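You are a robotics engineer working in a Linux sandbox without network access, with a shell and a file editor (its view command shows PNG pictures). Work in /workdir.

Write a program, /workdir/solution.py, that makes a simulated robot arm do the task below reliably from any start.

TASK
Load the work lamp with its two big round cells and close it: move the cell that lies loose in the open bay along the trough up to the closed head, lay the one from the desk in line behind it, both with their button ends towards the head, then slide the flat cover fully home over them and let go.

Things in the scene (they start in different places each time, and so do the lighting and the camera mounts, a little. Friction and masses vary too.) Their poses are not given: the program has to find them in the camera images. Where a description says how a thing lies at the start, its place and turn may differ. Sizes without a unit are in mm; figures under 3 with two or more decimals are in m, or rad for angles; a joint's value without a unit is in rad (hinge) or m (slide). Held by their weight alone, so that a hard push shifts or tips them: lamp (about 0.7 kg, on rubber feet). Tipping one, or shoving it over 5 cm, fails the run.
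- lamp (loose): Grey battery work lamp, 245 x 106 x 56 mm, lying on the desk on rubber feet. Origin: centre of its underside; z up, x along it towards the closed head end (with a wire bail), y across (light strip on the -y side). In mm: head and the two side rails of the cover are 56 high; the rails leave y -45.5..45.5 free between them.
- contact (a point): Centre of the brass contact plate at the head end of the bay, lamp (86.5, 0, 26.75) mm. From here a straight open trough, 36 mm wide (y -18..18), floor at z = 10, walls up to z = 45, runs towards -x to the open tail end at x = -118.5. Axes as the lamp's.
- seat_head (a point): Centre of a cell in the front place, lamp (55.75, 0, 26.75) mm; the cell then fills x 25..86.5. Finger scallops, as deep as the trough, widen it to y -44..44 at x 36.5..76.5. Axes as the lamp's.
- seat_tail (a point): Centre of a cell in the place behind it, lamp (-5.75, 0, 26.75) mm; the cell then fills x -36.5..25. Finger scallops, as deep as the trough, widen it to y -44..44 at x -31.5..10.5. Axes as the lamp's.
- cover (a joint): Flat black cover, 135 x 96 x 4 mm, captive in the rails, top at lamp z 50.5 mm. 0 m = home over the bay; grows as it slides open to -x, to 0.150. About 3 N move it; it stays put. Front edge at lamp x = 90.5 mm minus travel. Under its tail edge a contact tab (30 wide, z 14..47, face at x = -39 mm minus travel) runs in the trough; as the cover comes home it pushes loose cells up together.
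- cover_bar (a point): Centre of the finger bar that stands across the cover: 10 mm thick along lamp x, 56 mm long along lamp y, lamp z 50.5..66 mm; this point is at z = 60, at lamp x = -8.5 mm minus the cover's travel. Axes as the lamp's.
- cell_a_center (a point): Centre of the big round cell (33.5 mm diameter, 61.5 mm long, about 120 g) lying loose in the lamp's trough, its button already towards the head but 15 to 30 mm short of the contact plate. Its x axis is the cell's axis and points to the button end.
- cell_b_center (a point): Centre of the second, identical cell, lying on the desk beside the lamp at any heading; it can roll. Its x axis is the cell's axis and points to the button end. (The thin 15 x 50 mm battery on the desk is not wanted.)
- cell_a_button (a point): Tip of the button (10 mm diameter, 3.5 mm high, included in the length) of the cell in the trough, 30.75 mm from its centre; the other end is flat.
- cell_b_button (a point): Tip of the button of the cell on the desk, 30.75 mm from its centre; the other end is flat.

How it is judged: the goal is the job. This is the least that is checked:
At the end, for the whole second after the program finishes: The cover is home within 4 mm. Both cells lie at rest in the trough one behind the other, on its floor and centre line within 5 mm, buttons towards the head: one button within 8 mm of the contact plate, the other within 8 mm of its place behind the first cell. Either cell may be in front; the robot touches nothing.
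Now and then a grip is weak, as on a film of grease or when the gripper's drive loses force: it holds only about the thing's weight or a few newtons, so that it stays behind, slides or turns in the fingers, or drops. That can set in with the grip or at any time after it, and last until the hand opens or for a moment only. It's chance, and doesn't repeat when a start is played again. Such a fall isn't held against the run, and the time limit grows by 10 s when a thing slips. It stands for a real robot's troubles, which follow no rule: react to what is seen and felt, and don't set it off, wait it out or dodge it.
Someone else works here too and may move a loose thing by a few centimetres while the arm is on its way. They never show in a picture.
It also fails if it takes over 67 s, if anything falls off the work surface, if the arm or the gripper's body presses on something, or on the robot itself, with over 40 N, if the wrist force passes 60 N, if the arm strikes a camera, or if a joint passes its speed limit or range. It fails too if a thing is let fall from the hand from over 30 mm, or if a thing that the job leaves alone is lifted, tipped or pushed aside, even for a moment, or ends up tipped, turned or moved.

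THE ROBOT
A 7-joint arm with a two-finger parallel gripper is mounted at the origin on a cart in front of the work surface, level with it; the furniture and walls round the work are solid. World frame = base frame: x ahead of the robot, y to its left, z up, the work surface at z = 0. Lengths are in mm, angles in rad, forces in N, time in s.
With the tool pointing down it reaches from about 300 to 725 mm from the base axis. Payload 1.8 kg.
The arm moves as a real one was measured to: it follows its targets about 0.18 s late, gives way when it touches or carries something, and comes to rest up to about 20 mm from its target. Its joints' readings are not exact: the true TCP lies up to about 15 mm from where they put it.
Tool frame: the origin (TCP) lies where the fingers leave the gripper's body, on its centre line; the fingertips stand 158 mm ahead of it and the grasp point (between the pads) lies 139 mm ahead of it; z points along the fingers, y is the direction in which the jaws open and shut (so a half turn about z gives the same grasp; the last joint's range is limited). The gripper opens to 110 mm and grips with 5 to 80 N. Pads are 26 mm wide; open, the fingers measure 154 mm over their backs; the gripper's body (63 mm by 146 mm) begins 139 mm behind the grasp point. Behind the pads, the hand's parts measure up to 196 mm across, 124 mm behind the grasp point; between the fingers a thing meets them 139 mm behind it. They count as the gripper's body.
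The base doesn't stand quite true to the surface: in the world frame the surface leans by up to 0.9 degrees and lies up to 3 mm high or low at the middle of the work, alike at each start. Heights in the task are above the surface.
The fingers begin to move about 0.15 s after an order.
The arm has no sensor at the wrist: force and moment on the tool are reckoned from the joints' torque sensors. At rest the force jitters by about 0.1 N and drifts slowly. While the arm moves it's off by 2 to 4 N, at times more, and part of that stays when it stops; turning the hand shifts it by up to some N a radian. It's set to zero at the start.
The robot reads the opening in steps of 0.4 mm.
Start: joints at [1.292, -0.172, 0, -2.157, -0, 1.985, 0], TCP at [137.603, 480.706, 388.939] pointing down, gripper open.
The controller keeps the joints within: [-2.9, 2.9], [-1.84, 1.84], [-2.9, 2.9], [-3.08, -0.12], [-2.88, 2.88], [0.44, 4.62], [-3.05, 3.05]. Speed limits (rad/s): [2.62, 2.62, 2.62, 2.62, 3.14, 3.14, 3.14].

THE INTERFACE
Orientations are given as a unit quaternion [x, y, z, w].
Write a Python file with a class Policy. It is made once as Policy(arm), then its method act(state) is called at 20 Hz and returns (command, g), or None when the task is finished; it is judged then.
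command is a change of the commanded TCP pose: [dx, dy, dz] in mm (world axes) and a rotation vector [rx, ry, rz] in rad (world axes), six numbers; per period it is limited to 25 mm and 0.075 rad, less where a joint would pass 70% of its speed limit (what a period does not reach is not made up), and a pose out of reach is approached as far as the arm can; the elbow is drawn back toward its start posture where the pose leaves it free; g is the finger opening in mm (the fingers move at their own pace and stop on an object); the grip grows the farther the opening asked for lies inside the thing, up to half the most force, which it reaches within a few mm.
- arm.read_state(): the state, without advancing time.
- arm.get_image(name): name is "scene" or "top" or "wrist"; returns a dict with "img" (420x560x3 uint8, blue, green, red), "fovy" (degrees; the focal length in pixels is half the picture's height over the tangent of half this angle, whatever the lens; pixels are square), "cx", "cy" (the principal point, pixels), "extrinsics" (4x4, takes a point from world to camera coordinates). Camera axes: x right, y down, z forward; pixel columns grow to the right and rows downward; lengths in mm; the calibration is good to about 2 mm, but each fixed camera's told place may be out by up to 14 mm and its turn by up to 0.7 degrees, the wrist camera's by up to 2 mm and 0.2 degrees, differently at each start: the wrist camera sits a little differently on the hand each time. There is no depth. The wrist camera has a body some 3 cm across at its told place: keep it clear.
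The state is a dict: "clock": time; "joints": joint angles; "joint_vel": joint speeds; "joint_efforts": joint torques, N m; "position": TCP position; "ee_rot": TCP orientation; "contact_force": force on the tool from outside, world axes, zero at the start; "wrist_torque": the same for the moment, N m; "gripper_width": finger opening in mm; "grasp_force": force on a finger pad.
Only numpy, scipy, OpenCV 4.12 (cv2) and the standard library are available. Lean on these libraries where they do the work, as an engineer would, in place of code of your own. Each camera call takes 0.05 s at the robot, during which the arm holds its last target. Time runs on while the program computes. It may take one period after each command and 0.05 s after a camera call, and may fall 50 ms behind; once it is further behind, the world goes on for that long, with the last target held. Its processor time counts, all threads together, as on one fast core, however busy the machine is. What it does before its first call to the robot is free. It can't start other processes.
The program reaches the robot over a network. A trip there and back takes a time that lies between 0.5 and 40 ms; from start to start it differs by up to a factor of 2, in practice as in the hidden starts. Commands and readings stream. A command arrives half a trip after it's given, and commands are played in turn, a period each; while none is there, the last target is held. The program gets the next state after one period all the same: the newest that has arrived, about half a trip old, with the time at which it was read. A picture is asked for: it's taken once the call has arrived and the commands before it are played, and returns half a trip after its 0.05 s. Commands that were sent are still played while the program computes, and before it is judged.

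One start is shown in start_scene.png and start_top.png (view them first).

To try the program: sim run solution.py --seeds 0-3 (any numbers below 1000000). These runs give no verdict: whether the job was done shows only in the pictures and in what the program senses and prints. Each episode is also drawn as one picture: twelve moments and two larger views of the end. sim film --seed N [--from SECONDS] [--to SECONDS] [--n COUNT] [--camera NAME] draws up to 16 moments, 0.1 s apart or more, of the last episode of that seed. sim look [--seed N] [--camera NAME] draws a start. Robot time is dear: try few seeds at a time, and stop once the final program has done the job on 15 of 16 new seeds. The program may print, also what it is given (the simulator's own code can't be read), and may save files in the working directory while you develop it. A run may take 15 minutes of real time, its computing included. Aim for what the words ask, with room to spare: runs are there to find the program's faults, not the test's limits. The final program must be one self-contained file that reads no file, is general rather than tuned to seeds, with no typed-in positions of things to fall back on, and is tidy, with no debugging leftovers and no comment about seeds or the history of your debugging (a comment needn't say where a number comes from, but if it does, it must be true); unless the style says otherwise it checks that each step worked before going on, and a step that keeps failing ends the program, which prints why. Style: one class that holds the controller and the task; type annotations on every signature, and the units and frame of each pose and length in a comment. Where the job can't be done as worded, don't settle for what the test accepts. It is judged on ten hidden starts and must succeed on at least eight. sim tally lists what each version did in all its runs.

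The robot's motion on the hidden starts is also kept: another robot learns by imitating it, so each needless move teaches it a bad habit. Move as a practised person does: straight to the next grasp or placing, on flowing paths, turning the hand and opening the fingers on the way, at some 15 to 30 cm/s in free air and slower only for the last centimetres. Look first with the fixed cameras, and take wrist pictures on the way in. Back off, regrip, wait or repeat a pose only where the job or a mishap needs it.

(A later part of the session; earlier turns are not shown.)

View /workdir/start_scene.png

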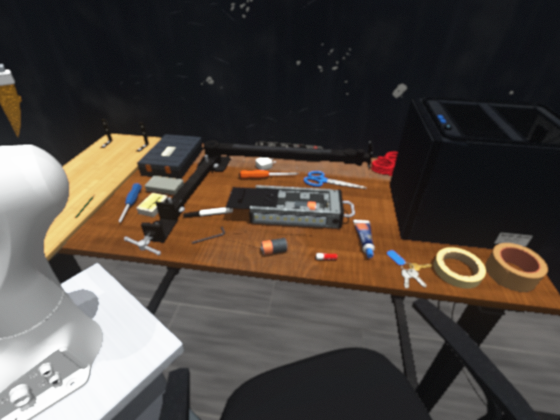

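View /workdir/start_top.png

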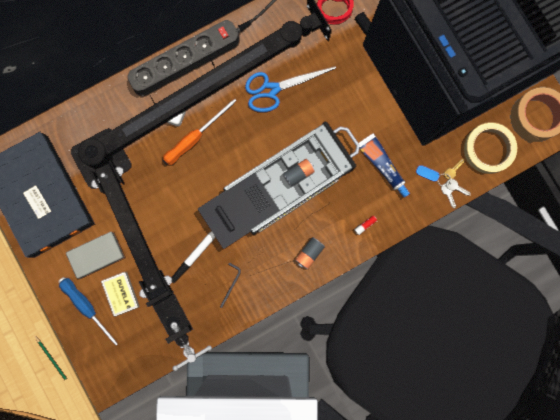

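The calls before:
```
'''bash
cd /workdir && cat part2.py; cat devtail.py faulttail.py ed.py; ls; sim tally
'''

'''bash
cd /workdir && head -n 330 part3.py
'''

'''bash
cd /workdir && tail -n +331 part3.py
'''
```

```text


# ---------------------------------------------------------------- the arm

# Its links (modified Denavit-Hartenberg: a and d in m, alpha in rad) and their rough masses (kg).
LINKS = ((0, 0.333, 0), (0, 0, -np.pi / 2), (0, 0.316, np.pi / 2), (0.0825, 0, np.pi / 2),
         (-0.0825, 0.384, -np.pi / 2), (0, 0, np.pi / 2), (0.088, 0.107, np.pi / 2))
LINK_MASSES = np.array([0.0, 0.0, 3.0, 3.5, 1.5, 1.5, 2.2])

# How it follows its target, as fitted to recorded motion: a spring and a damper at each joint and
# at the flange, and dry friction in the joints (SI units).
JOINT_SPRING = np.array([40.0, 27.0, 46.0, 24.0, 42.0, 20.0, 10.5])
JOINT_DAMPER = np.array([4.0, 5.6, 5.0, 5.0, 2.5, 1.5, 0.95])
JOINT_FRICTION = np.array([0.78, 1.03, 0.56, 0.86, 0.85, 0.63, 0.45])
FLANGE_SPRING = np.repeat([345.0, 15.4], 3)
FLANGE_DAMPER = np.repeat([31.0, 2.05], 3)
TURN_RANGE = 2.7                             # rad of the last joint, either way, that plans may use
SI = np.repeat([1e-3, 1.0], 3)               # from mm and rad


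def arm_model(joints: Array, tips: Array) -> tuple[Array, Array, Array, Array]:
    """The Jacobian at the fingertips (world mm) and the joints' stiffness, damping and inertia, in SI units."""
    frame, frames = np.eye(4), []
    for (a, d, alpha), angle in zip(LINKS, joints):
        c, s, ca, sa = np.cos(angle), np.sin(angle), np.cos(alpha), np.sin(alpha)
        frame = frame @ [[c, -s, 0, a], [s * ca, c * ca, -sa, -d * sa], [s * sa, c * sa, ca, d * ca], [0, 0, 0, 1]]
        frames.append(frame)
    spins, origins = np.array(frames)[:, :3, 2], np.array(frames)[:, :3, 3]
    levers = np.cross(spins, origins[:, None] - origins) * np.tri(7)[..., None]     # link, joint, xyz
    flange = np.c_[levers[-1], spins]
    return (np.c_[np.cross(spins, tips / 1000 - origins), spins].T,
            np.diag(JOINT_SPRING) + flange * FLANGE_SPRING @ flange.T,
            np.diag(JOINT_DAMPER) + flange * FLANGE_DAMPER @ flange.T,
            0.06 * np.eye(7) + np.einsum("l,lix,ljx->ij", LINK_MASSES, levers, levers))


def down(yaw: float) -> Rotation:
    """The tool's axes (world) with the fingers pointing down and tool x at a yaw."""
    return Rotation.from_euler("ZX", [yaw, np.pi])


def hand_yaws(heading: float, place: Array) -> list[float]:
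    """The hand's yaw for a heading (world) at a place (world mm), if the last joint turns that far."""
    bearing = np.arctan2(place[1], place[0])
    twist = wrap(heading - bearing)
    return [bearing + twist] if abs(twist) < TURN_RANGE else []




import pickle, os, time
_Base = Policy
class Policy(_Base):
    def __init__(self, arm):
        self.log=[]; self.pics=[]; self.ev=[]
        me=self
        class A:
            def read_state(s): return arm.read_state()
            def get_image(s,n):
                im=arm.get_image(n); me.pics.append(dict(name=n,shot=im,clock=me.state['clock'],width=me.state['gripper_width'],fits=[])); return im
        for n in ('fit_lamp','fit_cell'):
            def mk(n,f):
                def g(view,guess,spread,*a):
                    r=f(view,guess,spread,*a); me.pics[-1]['fits'].append((n,guess.copy(),spread,r[0].copy(),r[1],np.packbits(view['free']))); return r
                return g
            globals()[n]=mk(n,globals().setdefault('_'+n,globals()[n]))
        super().__init__(A())
    def act(self, state):
        t=time.process_time()
        try: r=super().act(state)
        except Exception:
            import traceback; print(traceback.format_exc()); r=None
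        g=self.task; names=[]
        while g is not None and g.gi_frame is not None:
            names.append(g.gi_frame.f_code.co_name); g=g.gi_yieldfrom
        self.log.append(dict(s=self.state,st=self.station.copy(),lead=self.lead.copy(),err=self.error.copy(),trim=self.trim.copy(),lamp=self.lamp.copy(),cell=self.cell.copy(),grip=self.grip.copy(),fx=self.front_x,g=self.opening,ph=names[1:3],cpu=time.process_time()-t,cmd=None if r is None else r[0]))
        if r is None or state['clock']>64:
            os.makedirs('runs',exist_ok=True); k='%06d'%(int(time.time()*1000)%1000000)
            ph=[]
            for l in self.log:
                if l['ph'] and (not ph or ph[-1][0]!=l['ph'][0]): ph.append((l['ph'][0],l['s']['clock']))
            print('LOG',k,' '.join('%s@%.1f'%p for p in ph),'front %.1f travel %.1f'%(self.front_x,self.lamp[6]))
            from scipy.spatial.transform import Rotation as R_
            Lg=self.log; P=np.array([to_local(l['lamp'],l['st'][:3]) for l in Lg]); ins=(P[:,2]<45)&(np.abs(P[:,1])<40)&(np.abs(P[:,0])<100)
            cv=np.array([l['ph']==['close_cover','push'] for l in Lg]); hold=[l['s']['grasp_force'] for l in Lg if l['ph'][:1]==['lay_cell'] and l['g']==22]
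            if ins.any() and cv.any(): print('  |y| in lamp %.1f  min z %.1f  cover z %.1f..%.1f stall %.1f  grip %s F %.0f  flip-end %.0f pics %d cpu %.3f q7 %.2f'%(np.abs(P[ins,1]).max(),P[:,2].min(),P[cv,2].min(),P[cv,2].max(),P[cv,0].max(),self.grip[[0,1,2,4]].round(2),min(hold or [0]),np.degrees(wrap(self.lead[3]-self.lamp[3])),len(self.pics),max(l['cpu'] for l in Lg[8:]),max(abs(l['s']['joints'][6]) for l in Lg)))
            pickle.dump(dict(log=self.log,pics=self.pics,mount=self.mount),open('runs/%s.pkl'%k,'wb'))
            return None
        return r

_Dev = Policy
class Policy(_Dev):
    """Development only: lets the cell go once on the way, at a place chosen from the start."""
    def act(self, state):
        r=super().act(state)
        if r is None: return None
        if not hasattr(self,'fault'): self.fault=None; self.t0=None; self.kicked=set()
        if self.fault is None and self.front_x: self.fault=FAULTS[int(abs(self.lamp[1]))%len(FAULTS)]; print('fault',self.fault)
        ph=self.log[-1]['ph']; x,y,z=self.tips()
        if self.fault and self.t0 is None and ph[:1]==['lay_cell'] and eval(self.fault): self.t0=state['clock']; print('drop at',self.t0,self.tips().round())
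        if self.t0 is not None and state['clock']<self.t0+0.25: return r[0],39.0
        return r
class Ed:
    def __init__(s,f): s.f=f; s.s=open(f).read()
    def rep(s,a,b):
        assert s.s.count(a)==1,(s.s.count(a),a); s.s=s.s.replace(a,b); open(s.f,'w').write(s.s)
    def between(s,a,b,new):
        i=s.s.index(a);j=s.s.index(b,i); s.s=s.s[:i]+new+s.s[j:]; open(s.f,'w').write(s.s)
a.png
an.py
arm_model.py
cal.py
data
dev.py
devtail.py
ds.pkl
ds.py
ed.py
ev.py
fault.py
faulttail.py
grab.py
id2.py
idn.py
kin.py
m.png
mk.sh
o_0.025 0.txt
o_0.025 1.txt
o_0.035 0.txt
o_0.035 1.txt
ov.py
part1.py
part2.py
part3.py
pics
probe.pkl
probe.py
probe0.pkl
r.py
runs
show.py
solution.py
sp.py
start_scene.png
start_top.png
sur.py
t1.py
t2.py
t3.py
t5.py
u.py
x_0.025_0.npy
x_0.025_1.npy
x_0.02_0.npy
x_0.02_1.npy
x_0.035_0.npy
x_0.035_1.npy
x_0.04_0.npy
x_0.04_1.npy
z.png
version 1, grab.py: 1 runs, on seeds 0; peak wrist force 0 N, highest fall 0 mm, largest shift of a thing to be left alone 0 mm
version 2, grab.py: 11 runs, on seeds 1-11; peak wrist force 0 N, highest fall 0 mm, largest shift of a thing to be left alone 0 mm
version 3, probe.py: 1 runs, on seeds 0; peak wrist force 3 N, highest fall 0 mm, largest shift of a thing to be left alone 0 mm
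version 4, dev.py: 1 runs, on seeds 0; peak wrist force 10 N, highest fall 0 mm, largest shift of a thing to be left alone 0 mm
version 5, dev.py: 1 runs, on seeds 0; peak wrist force 4 N, highest fall 0 mm, largest shift of a thing to be left alone 0 mm
version 6, dev.py: 4 runs, on seeds 1-4; peak wrist force 4 N, highest fall 0 mm, largest shift of a thing to be left alone 0 mm
version 7, dev.py: 6 runs, on seeds 4-9; peak wrist force 10 N, highest fall 0 mm, largest shift of a thing to be left alone 0 mm
version 8, fault.py: 2 runs, on seeds 10-11; peak wrist force 6 N, highest fall 11 mm, largest shift of a thing to be left alone 0 mm
version 9, fault.py: 2 runs, on seeds 12-13; peak wrist force 8 N, highest fall 35 mm, largest shift of a thing to be left alone 0 mm
The program as it stands hasn't run.
```

```text
# ---------------------------------------------------------------- the controller and the task

PERIOD = 0.05
LAG = 0.16                                   # s from a station's command to the arm's being there
SMOOTHING = np.hanning(9)[1:-1] / np.hanning(9).sum()      # rounds a route's corners
FAST, NEAR, SLOW = 270.0, 130.0, 55.0        # mm/s: in free air, closing in, the last centimetres
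TURN_RATE = 1.35                             # rad/s
GRIP_DEPTH = 11.0                            # mm from a held cell's axis down to the fingertips
CLEAR_Z = 78.0                               # mm above the desk: the fingertips and a held cell clear the lamp
SHUT, GRIPPING, ON_BAR, CLOSE_ROUND, ROUND, ENDWISE, WIDE = 0.0, 22.0, 30.0, 43.0, 52.0, 76.0, 90.0  # openings, mm
COVER_FORCE = 3.0
ANY_YAW = np.arange(0, 2 * np.pi, np.pi / 12)
TRIES = 4


class Policy:
    """Runs the task as a generator, a step each period, while the hand follows the route it has set."""

    def __init__(self, arm: Any) -> None:
        self.arm = arm
        self.state = arm.read_state()
        self.opening = float(self.state["gripper_width"])          # as ordered, mm
        self.turn = Rotation.from_quat(self.state["ee_rot"])       # commanded tool axes, world
        self.position = np.array(self.state["position"], float)    # commanded TCP, world mm
        self.station = np.r_[self.position + self.turn.apply([0, 0, TIP_Z]), self.turn.as_euler("ZYX")[0]]  # as read

        self.route: deque[Leg] = deque()
        self.lead = self.station.copy()                            # the station that runs along the route
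        self.trail = deque([np.r_[self.state["clock"], self.lead]], 20)     # clock and lead
        self.error = np.zeros(3)                                   # from the fingertips to their due place, world mm
        self.trim = np.zeros(6)                                    # integrated error, world mm and rad
        self.sense = np.zeros(7)                                   # which way each joint is to move, -1..1
        self.effort = np.zeros(3)                                  # force the fingertips are to exert, world N

        tool = np.eye(4)
        tool[:3, :3], tool[:3, 3] = self.turn.as_matrix(), self.position
        self.mount = np.asarray(arm.get_image("wrist")["extrinsics"]) @ tool    # tool to wrist camera, mm
        self.pictured = -np.inf                                    # clock at the last wrist picture

        self.lamp = np.zeros(7)                                    # pose, world
        self.front_x = 0.0                                         # centre of the front cell, lamp x, mm
        self.cell = np.zeros(6)                                    # pose of the second cell, world
        self.grip = np.zeros(6)                                    # its pose in the station's frame while held
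        self.task = self.load_lamp()

    def act(self, state: dict[str, Any]) -> Optional[tuple[Array, float]]:
        """One control period: a step of the task, then a step along the route."""
        self.read(state)
        try:
            next(self.task)
        except StopIteration:
            return None
        except RuntimeError as trouble:
            print(f"Stopped: {trouble}.")
            return None
        return self.steer(), self.opening

    def read(self, state: dict[str, Any]) -> None:
        """Take in a state and work out the hand's station from it."""
        self.state = state
        turn = Rotation.from_quat(state["ee_rot"])
        yaw = self.station[3] + wrap(turn.as_euler("ZYX")[0] - self.station[3])
        self.station = np.r_[state["position"] + turn.apply([0, 0, TIP_Z]), yaw]

    # ------------------------------------------------------------ following a route

    def follow(self, *legs: Leg) -> None:
        """Replace the route. The hand flows through its stations and stays with the last."""
        self.route = deque(legs)

    def advance(self) -> None:
        """Move the lead along the route for the time that has passed."""
        left = np.clip(self.state["clock"] - self.trail[-1][0], 0.0, 3 * PERIOD)
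        while self.route:
            goal, speed = self.route[0]
            way = goal() - self.lead
            needed = max(np.linalg.norm(way[:3]) / speed, abs(way[3]) / TURN_RATE, 1e-9)
            self.lead = self.lead + way * min(1.0, left / needed)
            left -= needed
            if left <= 0 or len(self.route) == 1:
                break
            self.route.popleft()
        self.trail.append(np.r_[self.state["clock"], self.lead])

    def smoothed(self, ago: float) -> Array:
        """The lead (world station) as it was so long ago (s), with the route's corners rounded."""
        clocks, *columns = np.array(self.trail).T
        moments = self.state["clock"] - ago - PERIOD * np.arange(len(SMOOTHING))
        return np.array([SMOOTHING @ np.interp(moments, clocks, column) for column in columns])

    def steer(self) -> Array:
        """This period's command (world mm, rad).

        The target leads the station by as much as the arm's springs must stretch to overcome its
        inertia, damping and friction; feedback takes up the rest.
        """
        self.advance()
        after, station, before, due = (self.smoothed(ago) for ago in (0.0, PERIOD, 2 * PERIOD, PERIOD + LAG))
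        velocity = np.insert(after - before, 3, [0, 0]) / (2 * PERIOD)
        acceleration = np.insert(after - 2 * station + before, 3, [0, 0]) / PERIOD ** 2
        self.error = due[:3] - self.station[:3]
        error = np.r_[self.error, (down(due[3]) * Rotation.from_quat(self.state["ee_rot"]).inv()).as_rotvec()]

        jacobian, stiffness, damping, inertia = arm_model(self.state["joints"], self.station[:3])
        inverse = np.linalg.pinv(jacobian)
        elbow_drift = (np.eye(7) - inverse @ jacobian) @ self.state["joint_vel"]
        rates = inverse @ (SI * velocity) + elbow_drift
        self.sense += 0.45 * (np.clip((rates + 5.0 * inverse @ (SI * error)) / 0.02, -1, 1) - self.sense)
        torque = (0.9 * inertia @ inverse @ (SI * acceleration) + damping @ rates
                  + 0.85 * JOINT_FRICTION * self.sense + self.effort @ jacobian[:3])

        calm = 1 / (1 + (np.linalg.norm(velocity[:3]) / 120.0) ** 2 + (velocity[5] / 0.8) ** 2)
        limit = np.repeat([10.0, 0.04], 3)
        self.trim = np.clip(self.trim + 1.6 * PERIOD * calm * error, -limit, limit)
        offset = jacobian @ np.linalg.solve(stiffness, torque) / SI + self.trim + 0.3 * np.clip(error, -limit, limit)

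        wanted = Rotation.from_rotvec(offset[3:]) * down(station[3])
        shift = station[:3] + offset[:3] - wanted.apply([0, 0, TIP_Z]) - self.position
        spin = (wanted * self.turn.inv()).as_rotvec()
        shift *= min(1.0, 24.0 / (np.linalg.norm(shift) + 1e-9))
        spin *= min(1.0, 0.074 / (np.linalg.norm(spin) + 1e-9))
        self.position = self.position + shift
        self.turn = Rotation.from_rotvec(spin) * self.turn
        return np.r_[shift, spin]

    # ------------------------------------------------------------ moves

    def wait(self, done: Callable[[], bool], patience: float) -> Steps:
        """Carry on until done; returns False if that takes longer than patience (s)."""
        deadline = self.state["clock"] + patience
        while not done():
            if self.state["clock"] > deadline:
                return False
            yield
        return True

    def at_lamp(self, x: float, y: float, z: float, yaw: float) -> Array:
        """The station (world) at a point (lamp frame, mm), turned along the lamp the way nearer to yaw."""
        return np.r_[to_world(self.lamp, [x, y, z]), aligned(yaw, self.lamp[3])]

    def tips(self) -> Array:
        """Where the fingertips are (lamp frame, mm)."""
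        return to_local(self.lamp, self.station[:3])

    def rise(self, height: float) -> list[Leg]:
        """The leg straight up to a height (mm above the desk), unless the hand is that high already."""
        climb = height - to_local(self.lamp, self.lead[:3])[2]
        station = self.lead + [0, 0, climb, 0]
        return [(lambda: station, NEAR)] if climb > 0 else []

    def close_in(self, way: list[Leg], goal: Callable[[], Array], sight: float, hover: float,
                 look: Callable[[], Steps], fine: Callable[[], bool] = lambda: True) -> Steps:
        """Go by a way to hover (mm) above a goal (world station), looking at it once within sight (mm).

        Returns True as soon as a picture from near by has confirmed the goal and the hand is over
        it; False if the goal can't be made out or fine stops holding.
        """
        def above(height: float) -> Array:
            return goal() + [0, 0, height, 0]

        top = max(hover + 20.0, CLEAR_Z - to_local(self.lamp, goal()[:3])[2])
        self.follow(*way, (lambda: above(top), FAST), (lambda: above(hover), NEAR))
        deadline, misses, confirmed = self.state["clock"] + 10.0, 0, False
        while self.state["clock"] < deadline and misses < TRIES and fine():
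            *off, height, twist = self.station - goal()
            aside, spare = np.linalg.norm(off), max(height - hover, 0.0)
            if confirmed and spare < 50.0 and aside < 4.5 + 0.3 * spare and abs(twist) < 0.08 + 0.004 * spare:
                return True
            near = aside < min(sight, 60.0) and abs(twist) < 0.6
            if aside < sight and abs(twist) < 0.6 and self.state["clock"] > self.pictured + (0.35 if near and not confirmed else 0.7):
                before = goal()
                seen = yield from look()
                confirmed = seen and near and np.linalg.norm((goal() - before)[:2]) < 6.0
                misses = 0 if seen else misses + near
            else:
                yield
        return False

    def lower(self, goal: Callable[[], Array], leeway: float, look: Optional[Callable[[], Steps]] = None,
              fine: Callable[[], bool] = lambda: True) -> Steps:
        """Go down to a goal (world station); returns whether the hand got there, or came to rest on
        something within leeway (mm) of it. A last look on the way makes sure that the goal has stayed put.
        """
        self.follow((lambda: goal() + [0, 0, min(12.0, self.lead[2] - goal()[2]), 0], 0.75 * NEAR), (goal, SLOW))
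        start, idle = goal(), self.state["contact_force"][2]
        passed: deque[float] = deque(maxlen=4)
        deadline = self.state["clock"] + 3.0
        while self.state["clock"] < deadline and fine():
            height = self.station[2] - goal()[2]
            passed.append(height)
            if height < 1.5:
                return True
            resting = len(self.route) == 1 and self.error[2] < -1.0 and len(passed) == 4 and np.ptp(passed) < 0.5
            if resting and height < leeway:
                return True
            if self.state["contact_force"][2] - idle > 7.0 or (resting and self.error[2] < -8.0):
                return height < leeway
            if look and height > 15.0 and self.state["clock"] > self.pictured + 0.45:
                yield from look()
                look = None
                if np.linalg.norm((goal() - start)[:2]) > 6.0:
                    return False
            yield
        return False

    def push(self, height: float, end_x: float, speed: float, force: float) -> Steps:
        """Push along the lamp's centre line, at a height (mm) and a speed (mm/s), up to a stop.

        force (N) is what the thing takes to move; the stop should hold the fingertips at end_x (lamp x, mm).
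        """
        yaw, start_x = self.lead[3], to_local(self.lamp, self.lead[:3])[0]
        self.follow((lambda: self.at_lamp(min(start_x + 10.0, end_x), 0, height, yaw), SLOW),
                    (lambda: self.at_lamp(max(min(start_x + 10.0, end_x), end_x - 12.0), 0, height, yaw), speed),
                    (lambda: self.at_lamp(end_x + 6.5, 0, height, yaw), 0.6 * SLOW))
        passed: deque[float] = deque(maxlen=4)
        deadline = self.state["clock"] + 5.0
        while self.state["clock"] < deadline:
            passed.append(self.tips()[0])
            ahead = axes(self.lamp)[:, 0]
            self.effort = force * ahead * np.clip((self.tips()[0] - start_x) / 5.0, 0, 1)
            behind = self.error @ ahead
            if behind > 14.0 or (passed[0] > end_x - 6.0 and len(passed) == 4 and np.ptp(passed) < 0.6):
                break
            yield
        self.effort = np.zeros(3)

    # ------------------------------------------------------------ seeing and feeling

    def photograph(self) -> Steps:
        """A wrist view with the hand masked out. Its "hand" is the station's frame as a pose (world)."""
        self.pictured, opening = self.state["clock"], self.state["gripper_width"]
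        shot = self.arm.get_image("wrist")
        self.read(self.arm.read_state())
        openings = (opening, self.state["gripper_width"])
        yield
        view = make_view(shot)
        tool = view["camera"] @ self.mount
        upright = Rotation.from_matrix(tool[:3, :3] * [1, -1, -1])
        view["hand"] = np.r_[tool[:3] @ [0, 0, TIP_Z, 1], upright.as_euler("ZYX")]
        return hidden(view, [solid @ tool[:3, :3].T + tool[:3, 3] for width in openings for solid in hand_solids(width)])

    def survey(self) -> Steps:
        """Find the lamp and both cells with the top camera."""
        for _ in range(TRIES):
            view = make_view(self.arm.get_image("top"))
            sight, eye = view["camera"][:3, 2:].T
            middle = eye - sight * eye[2] / sight[2]
            rough = search_lamp(view, middle, np.arange(0, 2 * np.pi, 0.11), 260.0, 0.95 * FULL_TRAVEL)
            self.lamp, support = fit_lamp(view, rough, np.array([8, 8, 1, 0.1, 0.003, 0.003, 8]), 20)
            if (support > 0.55 and (yield from self.see_front_cell(view, SEAT_HEAD_X - 22.0))
                    and (yield from self.see_desk_cell(view, self.lamp[:3], 280.0))):
                return
            yield
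        raise RuntimeError("the top camera doesn't show the lamp and both cells")

    def see_lamp(self, view: View, travel_spread: float = 1.0) -> Steps:
        """Update the lamp's pose from a wrist view, seeking it afresh if it has been moved."""
        spread = np.array([5, 5, 3, 0.04, 0.008, 0.008, travel_spread])
        guess = self.lamp * [1, 1, 1, 1, 0.5, 0.5, 1]
        lamp, support = fit_lamp(view, guess, spread, 6)
        if support < 0.7:
            yield
            rough = search_lamp(view, guess[:3], guess[3] + np.linspace(-0.42, 0.42, 13), 80.0, guess[6])
            yield
            moved, moved_support = fit_lamp(view, np.r_[rough[:4], guess[4:]], spread, 20)
            if moved_support > support + 0.1:
                lamp, support = moved, moved_support
        if support > 0.55:
            self.lamp = lamp
        return support > 0.55

    def trough_cell(self, view: View, x: float) -> Steps:
        """The lamp x (mm) of a cell that lies in the trough near x, its button to the head; or None."""
        reach = 27.0
        centre = to_world(self.lamp, [x, 0, AXIS_Z])
        guesses = yield from search_cell(view, centre, [self.lamp[3]], reach)
        cell = yield from find_cell(view, [*guesses[:2], np.r_[centre, self.lamp[3:6]]],
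                                    np.array([6, 6, 2, 0.05, 0.02, 0.01]))
        if cell is None:
            return None
        seen_x, y, z = to_local(self.lamp, cell[:3])
        lies = abs(y) < 4.0 and abs(z - AXIS_Z) < 6.0 and abs(wrap(cell[3] - self.lamp[3])) < 0.12
        return seen_x if lies and abs(seen_x - x) < reach + 5.0 else None

    def see_front_cell(self, view: View, near_x: float) -> Steps:
        """Update the front cell's place, sought near near_x (lamp x, mm)."""
        x = yield from self.trough_cell(view, near_x)
        if x is not None:
            self.front_x = min(x, SEAT_HEAD_X)
        return x is not None

    def see_cell(self, view: View, centre: Array, reach: float, spread: Array) -> Steps:
        """Update the second cell's pose, sought at centre (world mm) and then within reach (mm) of it."""
        cell = yield from find_cell(view, [np.r_[centre, self.cell[3:5], 0]], spread)
        if cell is None:
            guesses = yield from search_cell(view, centre, ANY_YAW, reach)
            cell = yield from find_cell(view, guesses, spread)
        if cell is not None:
            self.cell = cell
        return cell is not None

    def see_desk_cell(self, view: View, near: Array, reach: float) -> Steps:
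        """Seek the second cell on the desk, within reach (mm) of near (world mm)."""
        centre = np.r_[near[:2], self.lamp[2] + CELL_RADIUS]
        return (yield from self.see_cell(hidden(view, [lamp_solid(self.lamp)]), centre, reach,
                                         np.array([6, 6, 2, 0.3, 0.01, 0.01])))

    def see_stray_cell(self, view: View, near: Array, reach: float) -> Steps:
        """Seek the second cell on the lamp, at any height and slant, within reach (mm) of near (world mm)."""
        front = cell_solid(np.r_[to_world(self.lamp, [self.front_x, 0, AXIS_Z]), self.lamp[3:6]])
        return (yield from self.see_cell(hidden(view, [front]), near, reach, np.array([8, 8, 15, 0.3, 0.2, 0.01])))

    def held_cell(self, view: View) -> Array:
        """The pose (world) in which a wrist view should show the held cell."""
        turn = Rotation.from_matrix(axes(view["hand"]) @ axes(self.grip))
        return np.r_[to_world(view["hand"], self.grip[:3]), turn.as_euler("ZYX")]

    def see_grip(self, view: View) -> Steps:
        """Update how the cell sits between the fingers, in case it has slid or turned."""
        guess = self.held_cell(view)
        guesses = [guess + [0, 0, 0, 0, slant, 0] for slant in (0.0, 0.3, -0.3, 0.6, -0.6)]
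        cell = yield from find_cell(view, guesses, np.array([3, 3, 2, 0.01, 0.05, 0.01]))
        if cell is not None:
            turn = Rotation.from_matrix(axes(view["hand"]).T @ axes(cell))
            self.grip = np.r_[to_local(view["hand"], cell[:3]), turn.as_euler("ZYX")[:2], 0.0]
        return cell is not None

    def holding(self) -> bool:
        """Whether the jaws are closed on a cell's sides."""
        return self.opening == GRIPPING and abs(self.state["gripper_width"] - 2 * CELL_RADIUS) < 6.0
```

```text

    # ------------------------------------------------------------ the task

    def load_lamp(self) -> Steps:
        """The whole job."""
        yield from self.survey()
        for _ in range(TRIES + 1):
            if not self.holding():
                if self.front_x < SEAT_HEAD_X - 3.0:
                    yield from self.seat_front_cell()
                yield from self.pick_cell()
            if self.holding() and (yield from self.lay_cell()):
                break
            if not self.holding() and (yield from self.seek_cell()):
                break
        else:
            raise RuntimeError("the second cell could not be laid in the trough")
        yield from self.close_cover()

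    def seat_front_cell(self) -> Steps:
        """Push the cell in the trough up to the head with the closed fingers."""
        end_x = SEAT_HEAD_X + CELL_FLAT_X - PAD_HALF_WIDTH
        yaw = (hand_yaws(self.lamp[3], self.lamp) or hand_yaws(self.lamp[3] + np.pi, self.lamp))[0]

        def goal() -> Array:
            """Just behind the cell, or midway between it and the cover if there is little room."""
            flat_x, cover_x = self.front_x + CELL_FLAT_X, COVER_FRONT_X - self.lamp[6]
            return self.at_lamp(max(flat_x - PAD_HALF_WIDTH - 8.0, (flat_x + cover_x) / 2), 0, AXIS_Z, yaw)

        def look() -> Steps:
            self.opening = SHUT
            view = yield from self.photograph()
            return (yield from self.see_lamp(view)) and (yield from self.see_front_cell(view, self.front_x))

        start, beside = self.lead.copy(), to_local(self.lamp, self.cell[:3])
        way = [(lambda: goal() + [*0.03 * (start - goal())[:2], 105.0, 0], FAST),
               (lambda: goal() + [0, 0, 58.0, 0], 1.3 * NEAR)]
        for _ in range(TRIES):
            if ((yield from self.close_in(way, goal, 130.0, 38.0, look))
                    and (yield from self.wait(lambda: self.state["gripper_width"] < 15.0, 1.0))
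                    and (yield from self.lower(goal, 6.0, look))):
                yield from self.push(AXIS_Z, end_x, SLOW, 0.0)
                self.follow((lambda: self.at_lamp(end_x - 4.0, 0, AXIS_Z + 8.0, yaw), NEAR),
                            (lambda: self.at_lamp(end_x - 4.0, 0, RAIL_Z + 10.0, yaw), NEAR))
                view = yield from self.photograph()
                yield from self.see_lamp(view)
                if (yield from self.see_front_cell(view, SEAT_HEAD_X - 10.0)) and self.front_x > SEAT_HEAD_X - 2.5:
                    self.cell[:3] = to_world(self.lamp, beside)    # sheds the top camera's error
                    if self.on_desk():
                        yield from self.see_desk_cell(view, self.cell[:3], 80.0)
                    return
            way = self.rise(CLEAR_Z)
        raise RuntimeError("the cell in the trough could not be pushed up to the head")

    def on_desk(self) -> bool:
        """Whether the second cell was last seen on the desk rather than on the lamp."""
        return self.cell[2] - self.lamp[2] < CELL_RADIUS + 8.0 and not lamp_height(self.lamp, self.cell[None, :3])[0]

    def grasp_station(self, yaw: float, opening: float) -> Array:
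        """The station (world) round the second cell's middle, as deep as the lamp lets the fingers go."""
        station = np.r_[self.cell[:3] - [0, 0, GRIP_DEPTH], yaw]
        station[2] = max(station[2], self.lamp[2] + lowest_tips(self.lamp, station, opening) + 2.0)
        return station

    def fits_round(self, yaw: float, opening: float) -> bool:
        """Whether fingers at a yaw (world) and an opening (mm) get below the second cell's axis."""
        return self.grasp_station(yaw, opening)[2] < self.cell[2] - 2.5

    def reach_cell(self, choose_yaw: Callable[[], float], opening: float) -> Steps:
        """Bring fingers of an opening (mm) down round the second cell; returns whether they got there."""
        yaw, heading = choose_yaw(), self.cell[3]

        def goal() -> Array:
            return self.grasp_station(yaw + wrap(self.cell[3] - heading), opening)

        def look() -> Steps:
            nonlocal yaw, heading
            view = yield from self.photograph()
            if self.on_desk():
                seen = yield from self.see_desk_cell(view, self.cell[:3], 80.0)
            else:
                yield from self.see_lamp(view)
                seen = yield from self.see_stray_cell(view, self.cell[:3], 60.0)
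            if abs(wrap(self.cell[3] - heading)) > 0.2:
                yaw, heading = choose_yaw(), self.cell[3]
            return seen

        def fine() -> bool:
            if self.tips()[2] > RAIL_Z:
                self.opening = opening
            return goal()[2] < self.cell[2] - 2.5

        way = list(self.route) if len(self.route) > 1 else self.rise(RAIL_Z + 10.0)
        way.append((lambda: np.r_[0.85 * start[:2] + 0.15 * goal()[:2], max(start[2], self.lamp[2] + CLEAR_Z),
                                  0.85 * start[3] + 0.15 * goal()[3]], FAST))
        start = self.lead.copy()
        return (yield from self.close_in(way, goal, 30.0, 38.0, look, fine)) and (yield from self.lower(goal, 6.0, look))

    def pick_cell(self) -> Steps:
        """Grasp the second cell across its middle."""
        def choose_yaw() -> float:
            """Of the two grasps, the one that turns the hand least from here to the trough."""
            options = [(abs(grasp - self.lead[3]) + abs(lay - grasp) + 0.1 * flip, grasp) for flip in (0.0, np.pi)
                       for grasp in hand_yaws(self.cell[3] + flip, self.cell)
                       for lay in hand_yaws(self.lamp[3] + flip, self.lamp)]
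            if not options:
                raise RuntimeError("the hand can't turn far enough to lay the cell")
            return min(options)[1]

        if not self.fits_round(self.cell[3], CLOSE_ROUND):
            yield from self.free_cell()
            return
        opening = ROUND if self.fits_round(self.cell[3], ROUND + 6.0) else CLOSE_ROUND
        if not (yield from self.reach_cell(choose_yaw, opening)):
            return
        flip = np.pi * (abs(wrap(self.cell[3] - self.station[3])) > np.pi / 2)
        self.grip = np.array([0.0, 0.0, self.cell[2] - self.lead[2], flip, self.cell[4], 0.0])
        for _ in range(2):
            self.opening = GRIPPING
            if (yield from self.wait(lambda: self.holding() and self.state["grasp_force"] > 15.0, 0.8)):
                return
            self.opening = opening
            yield from self.wait(lambda: self.state["gripper_width"] > CLOSE_ROUND - 3.0, 0.8)

    def free_cell(self) -> Steps:
        """Take a cell that lies too close to the lamp by its ends, and set it down further off."""
        def choose_yaw() -> float:
            yaws = [yaw for side in (-1, 1) for yaw in hand_yaws(self.cell[3] + side * np.pi / 2, self.cell)]
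            return min(yaws, key=lambda yaw: abs(yaw - self.lead[3]))

        if not self.fits_round(self.cell[3] + np.pi / 2, ENDWISE):
            raise RuntimeError("the second cell lies where the fingers can't get round it")
        if not (yield from self.reach_cell(choose_yaw, ENDWISE)):
            return
        self.opening = 2 * GRIPPING
        if (yield from self.wait(lambda: self.state["grasp_force"] > 15.0, 0.8)):
            x, y, z = to_local(self.lamp, self.cell[:3])
            place = np.r_[to_world(self.lamp, [x, np.copysign(SIDE_Y + 65.0, y), 0])[:2],
                          self.lead[2] + CELL_RADIUS - z, self.lead[3]]
            height = self.lead[2] + (6.0 if self.on_desk() else 45.0)
            lifted, over = (np.r_[station[:2], height, station[3]] for station in (self.lead, place))
            self.follow((lambda: lifted, NEAR), (lambda: over, NEAR))
            yield from self.wait(lambda: np.linalg.norm((self.station - over)[:2]) < 10.0, 3.0)
            yield from self.lower(lambda: place, 12.0)
        self.opening = ENDWISE
        yield from self.wait(lambda: self.state["gripper_width"] > ENDWISE - 8.0, 0.8)

    def lay_cell(self) -> Steps:
        """Carry the held cell to the place behind the first and let go; returns whether it lies there."""
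        yaw = hand_yaws(self.lamp[3] - np.pi * round(self.grip[3] / np.pi), self.lamp)[0]

        def goal() -> Array:
            """The fingers in the rear scallops, the cell clear of the cover and down on the floor."""
            gap_middle = (COVER_FRONT_X - self.lamp[6] + self.front_x + CELL_FLAT_X) / 2
            slant = abs(self.grip[4])
            height = AXIS_Z + max(0.0, -CELL_FLAT_X * np.sin(slant) - CELL_RADIUS * (1 - np.cos(slant)) - 2.0)
            station = self.at_lamp(max(gap_middle, TAIL_SCALLOP_X), 0, height, yaw)
            station[:3] -= Rotation.from_euler("z", station[3]).apply(self.grip[:3])
            return station

        def look() -> Steps:
            view = yield from self.photograph()
            gripped = yield from self.see_grip(view)
            return (yield from self.see_lamp(hidden(view, [cell_solid(self.held_cell(view))]))) and gripped

        start, (_, y, z) = self.lead.copy(), self.tips()
        drift = np.clip(0.5 * (abs(y) - 95.0) / np.linalg.norm((goal() - start)[:2]), 0, 0.3)
        way = [(lambda: start + [0, 0, 22.0, 0], NEAR),
               (lambda: start + [*drift * (goal() - start)[:2], max(CLEAR_Z - z, 25.0),
                                 np.clip(goal()[3] - start[3], -0.5, 0.5) * (drift > 0)], 1.3 * NEAR)]
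        self.follow(*way)
        yield from self.see_grip((yield from self.photograph()))
        if not ((yield from self.close_in(list(self.route), goal, 35.0, 38.0, look, self.holding))
                and (yield from self.lower(goal, 12.0, look, self.holding))):
            return False
        self.opening = CLOSE_ROUND
        yield from self.wait(lambda: self.state["gripper_width"] > 2 * CELL_RADIUS + 1.0, 1.0)
        self.follow(*self.rise(CLEAR_Z))
        yield from self.wait(lambda: self.tips()[2] > AXIS_Z - GRIP_DEPTH + 4.0, 0.5)
        view = yield from self.photograph()
        yield from self.see_lamp(view)
        return (yield from self.trough_cell(view, TAIL_SCALLOP_X)) is not None

    def seek_cell(self) -> Steps:
        """Find the second cell again after a mishap; returns whether it lies in its place after all."""
        lost_at = self.station.copy()
        self.follow((lambda: lost_at, NEAR))
        for height in (CLEAR_Z + 20.0, 190.0, 300.0):
            self.follow(*self.rise(height))
            yield from self.wait(lambda: self.tips()[2] > CLEAR_Z - 10.0, 2.0)
            self.opening = WIDE
            yield from self.wait(lambda: self.tips()[2] > height - 8.0 and self.state["gripper_width"] > WIDE - 3.0, 2.0)
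            last = None
            for _ in range(2 * TRIES):
                view = yield from self.photograph()
                if (yield from self.see_lamp(view, 3.0)):
                    yield from self.see_front_cell(view, self.front_x)
                    if (yield from self.trough_cell(view, TAIL_SCALLOP_X)) is not None:
                        return True
                if not ((yield from self.see_desk_cell(view, (self.station if last is None else last)[:3], 1.2 * height))
                        or (yield from self.see_stray_cell(view, to_world(self.lamp, [0, 0, WALL_Z + 8.0]), 110.0))):
                    break
                if last is not None and np.linalg.norm((self.cell - last)[:2]) < 3.0:
                    return False
                last = self.cell.copy()
        raise RuntimeError("the second cell is nowhere to be seen at rest")

    def close_cover(self) -> Steps:
        """Push the cover home by its bar with both fingertips, and lift the hand clear."""
        yaw = min((yaw for flip in (0.0, np.pi) for yaw in hand_yaws(self.lamp[3] + flip, self.lamp)),
                  key=lambda yaw: abs(yaw - self.lead[3]))
        end_x, height = BAR_BACK_X - PAD_HALF_WIDTH, COVER_Z + 5.0

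        def goal() -> Array:
            return self.at_lamp(end_x - self.lamp[6] - 8.0, 0, height, yaw)

        def look() -> Steps:
            self.opening = ON_BAR
            return (yield from self.see_lamp((yield from self.photograph())))

        for _ in range(TRIES):
            way = [*self.rise(RAIL_Z + 10.0), (lambda: goal() + [*0.7 * (start - goal())[:2], 38.0, 0], FAST)]
            start = self.lead.copy()
            if (yield from self.close_in(way, goal, 60.0, 18.0, look)) and (yield from self.lower(goal, 3.0)):
                yield from self.push(height, end_x, NEAR, COVER_FORCE)
                self.lamp[6] = np.clip(end_x - self.tips()[0], 0.0, self.lamp[6])
            x, _, z = self.tips()
            self.follow((lambda: self.at_lamp(x - 6.0, 0, max(z, BAR_Z), yaw), NEAR),
                        (lambda: self.at_lamp(x - 12.0, 0, 140.0, yaw), 1.5 * NEAR))
            yield from self.wait(lambda: self.tips()[2] > BAR_Z, 1.5)
            self.opening = WIDE
            yield from self.wait(lambda: self.tips()[2] > 132.0, 1.5)
            if (yield from self.see_lamp((yield from self.photograph()), 5.0)) and self.lamp[6] < 2.0:
                return
        raise RuntimeError("the cover could not be pushed home")
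```

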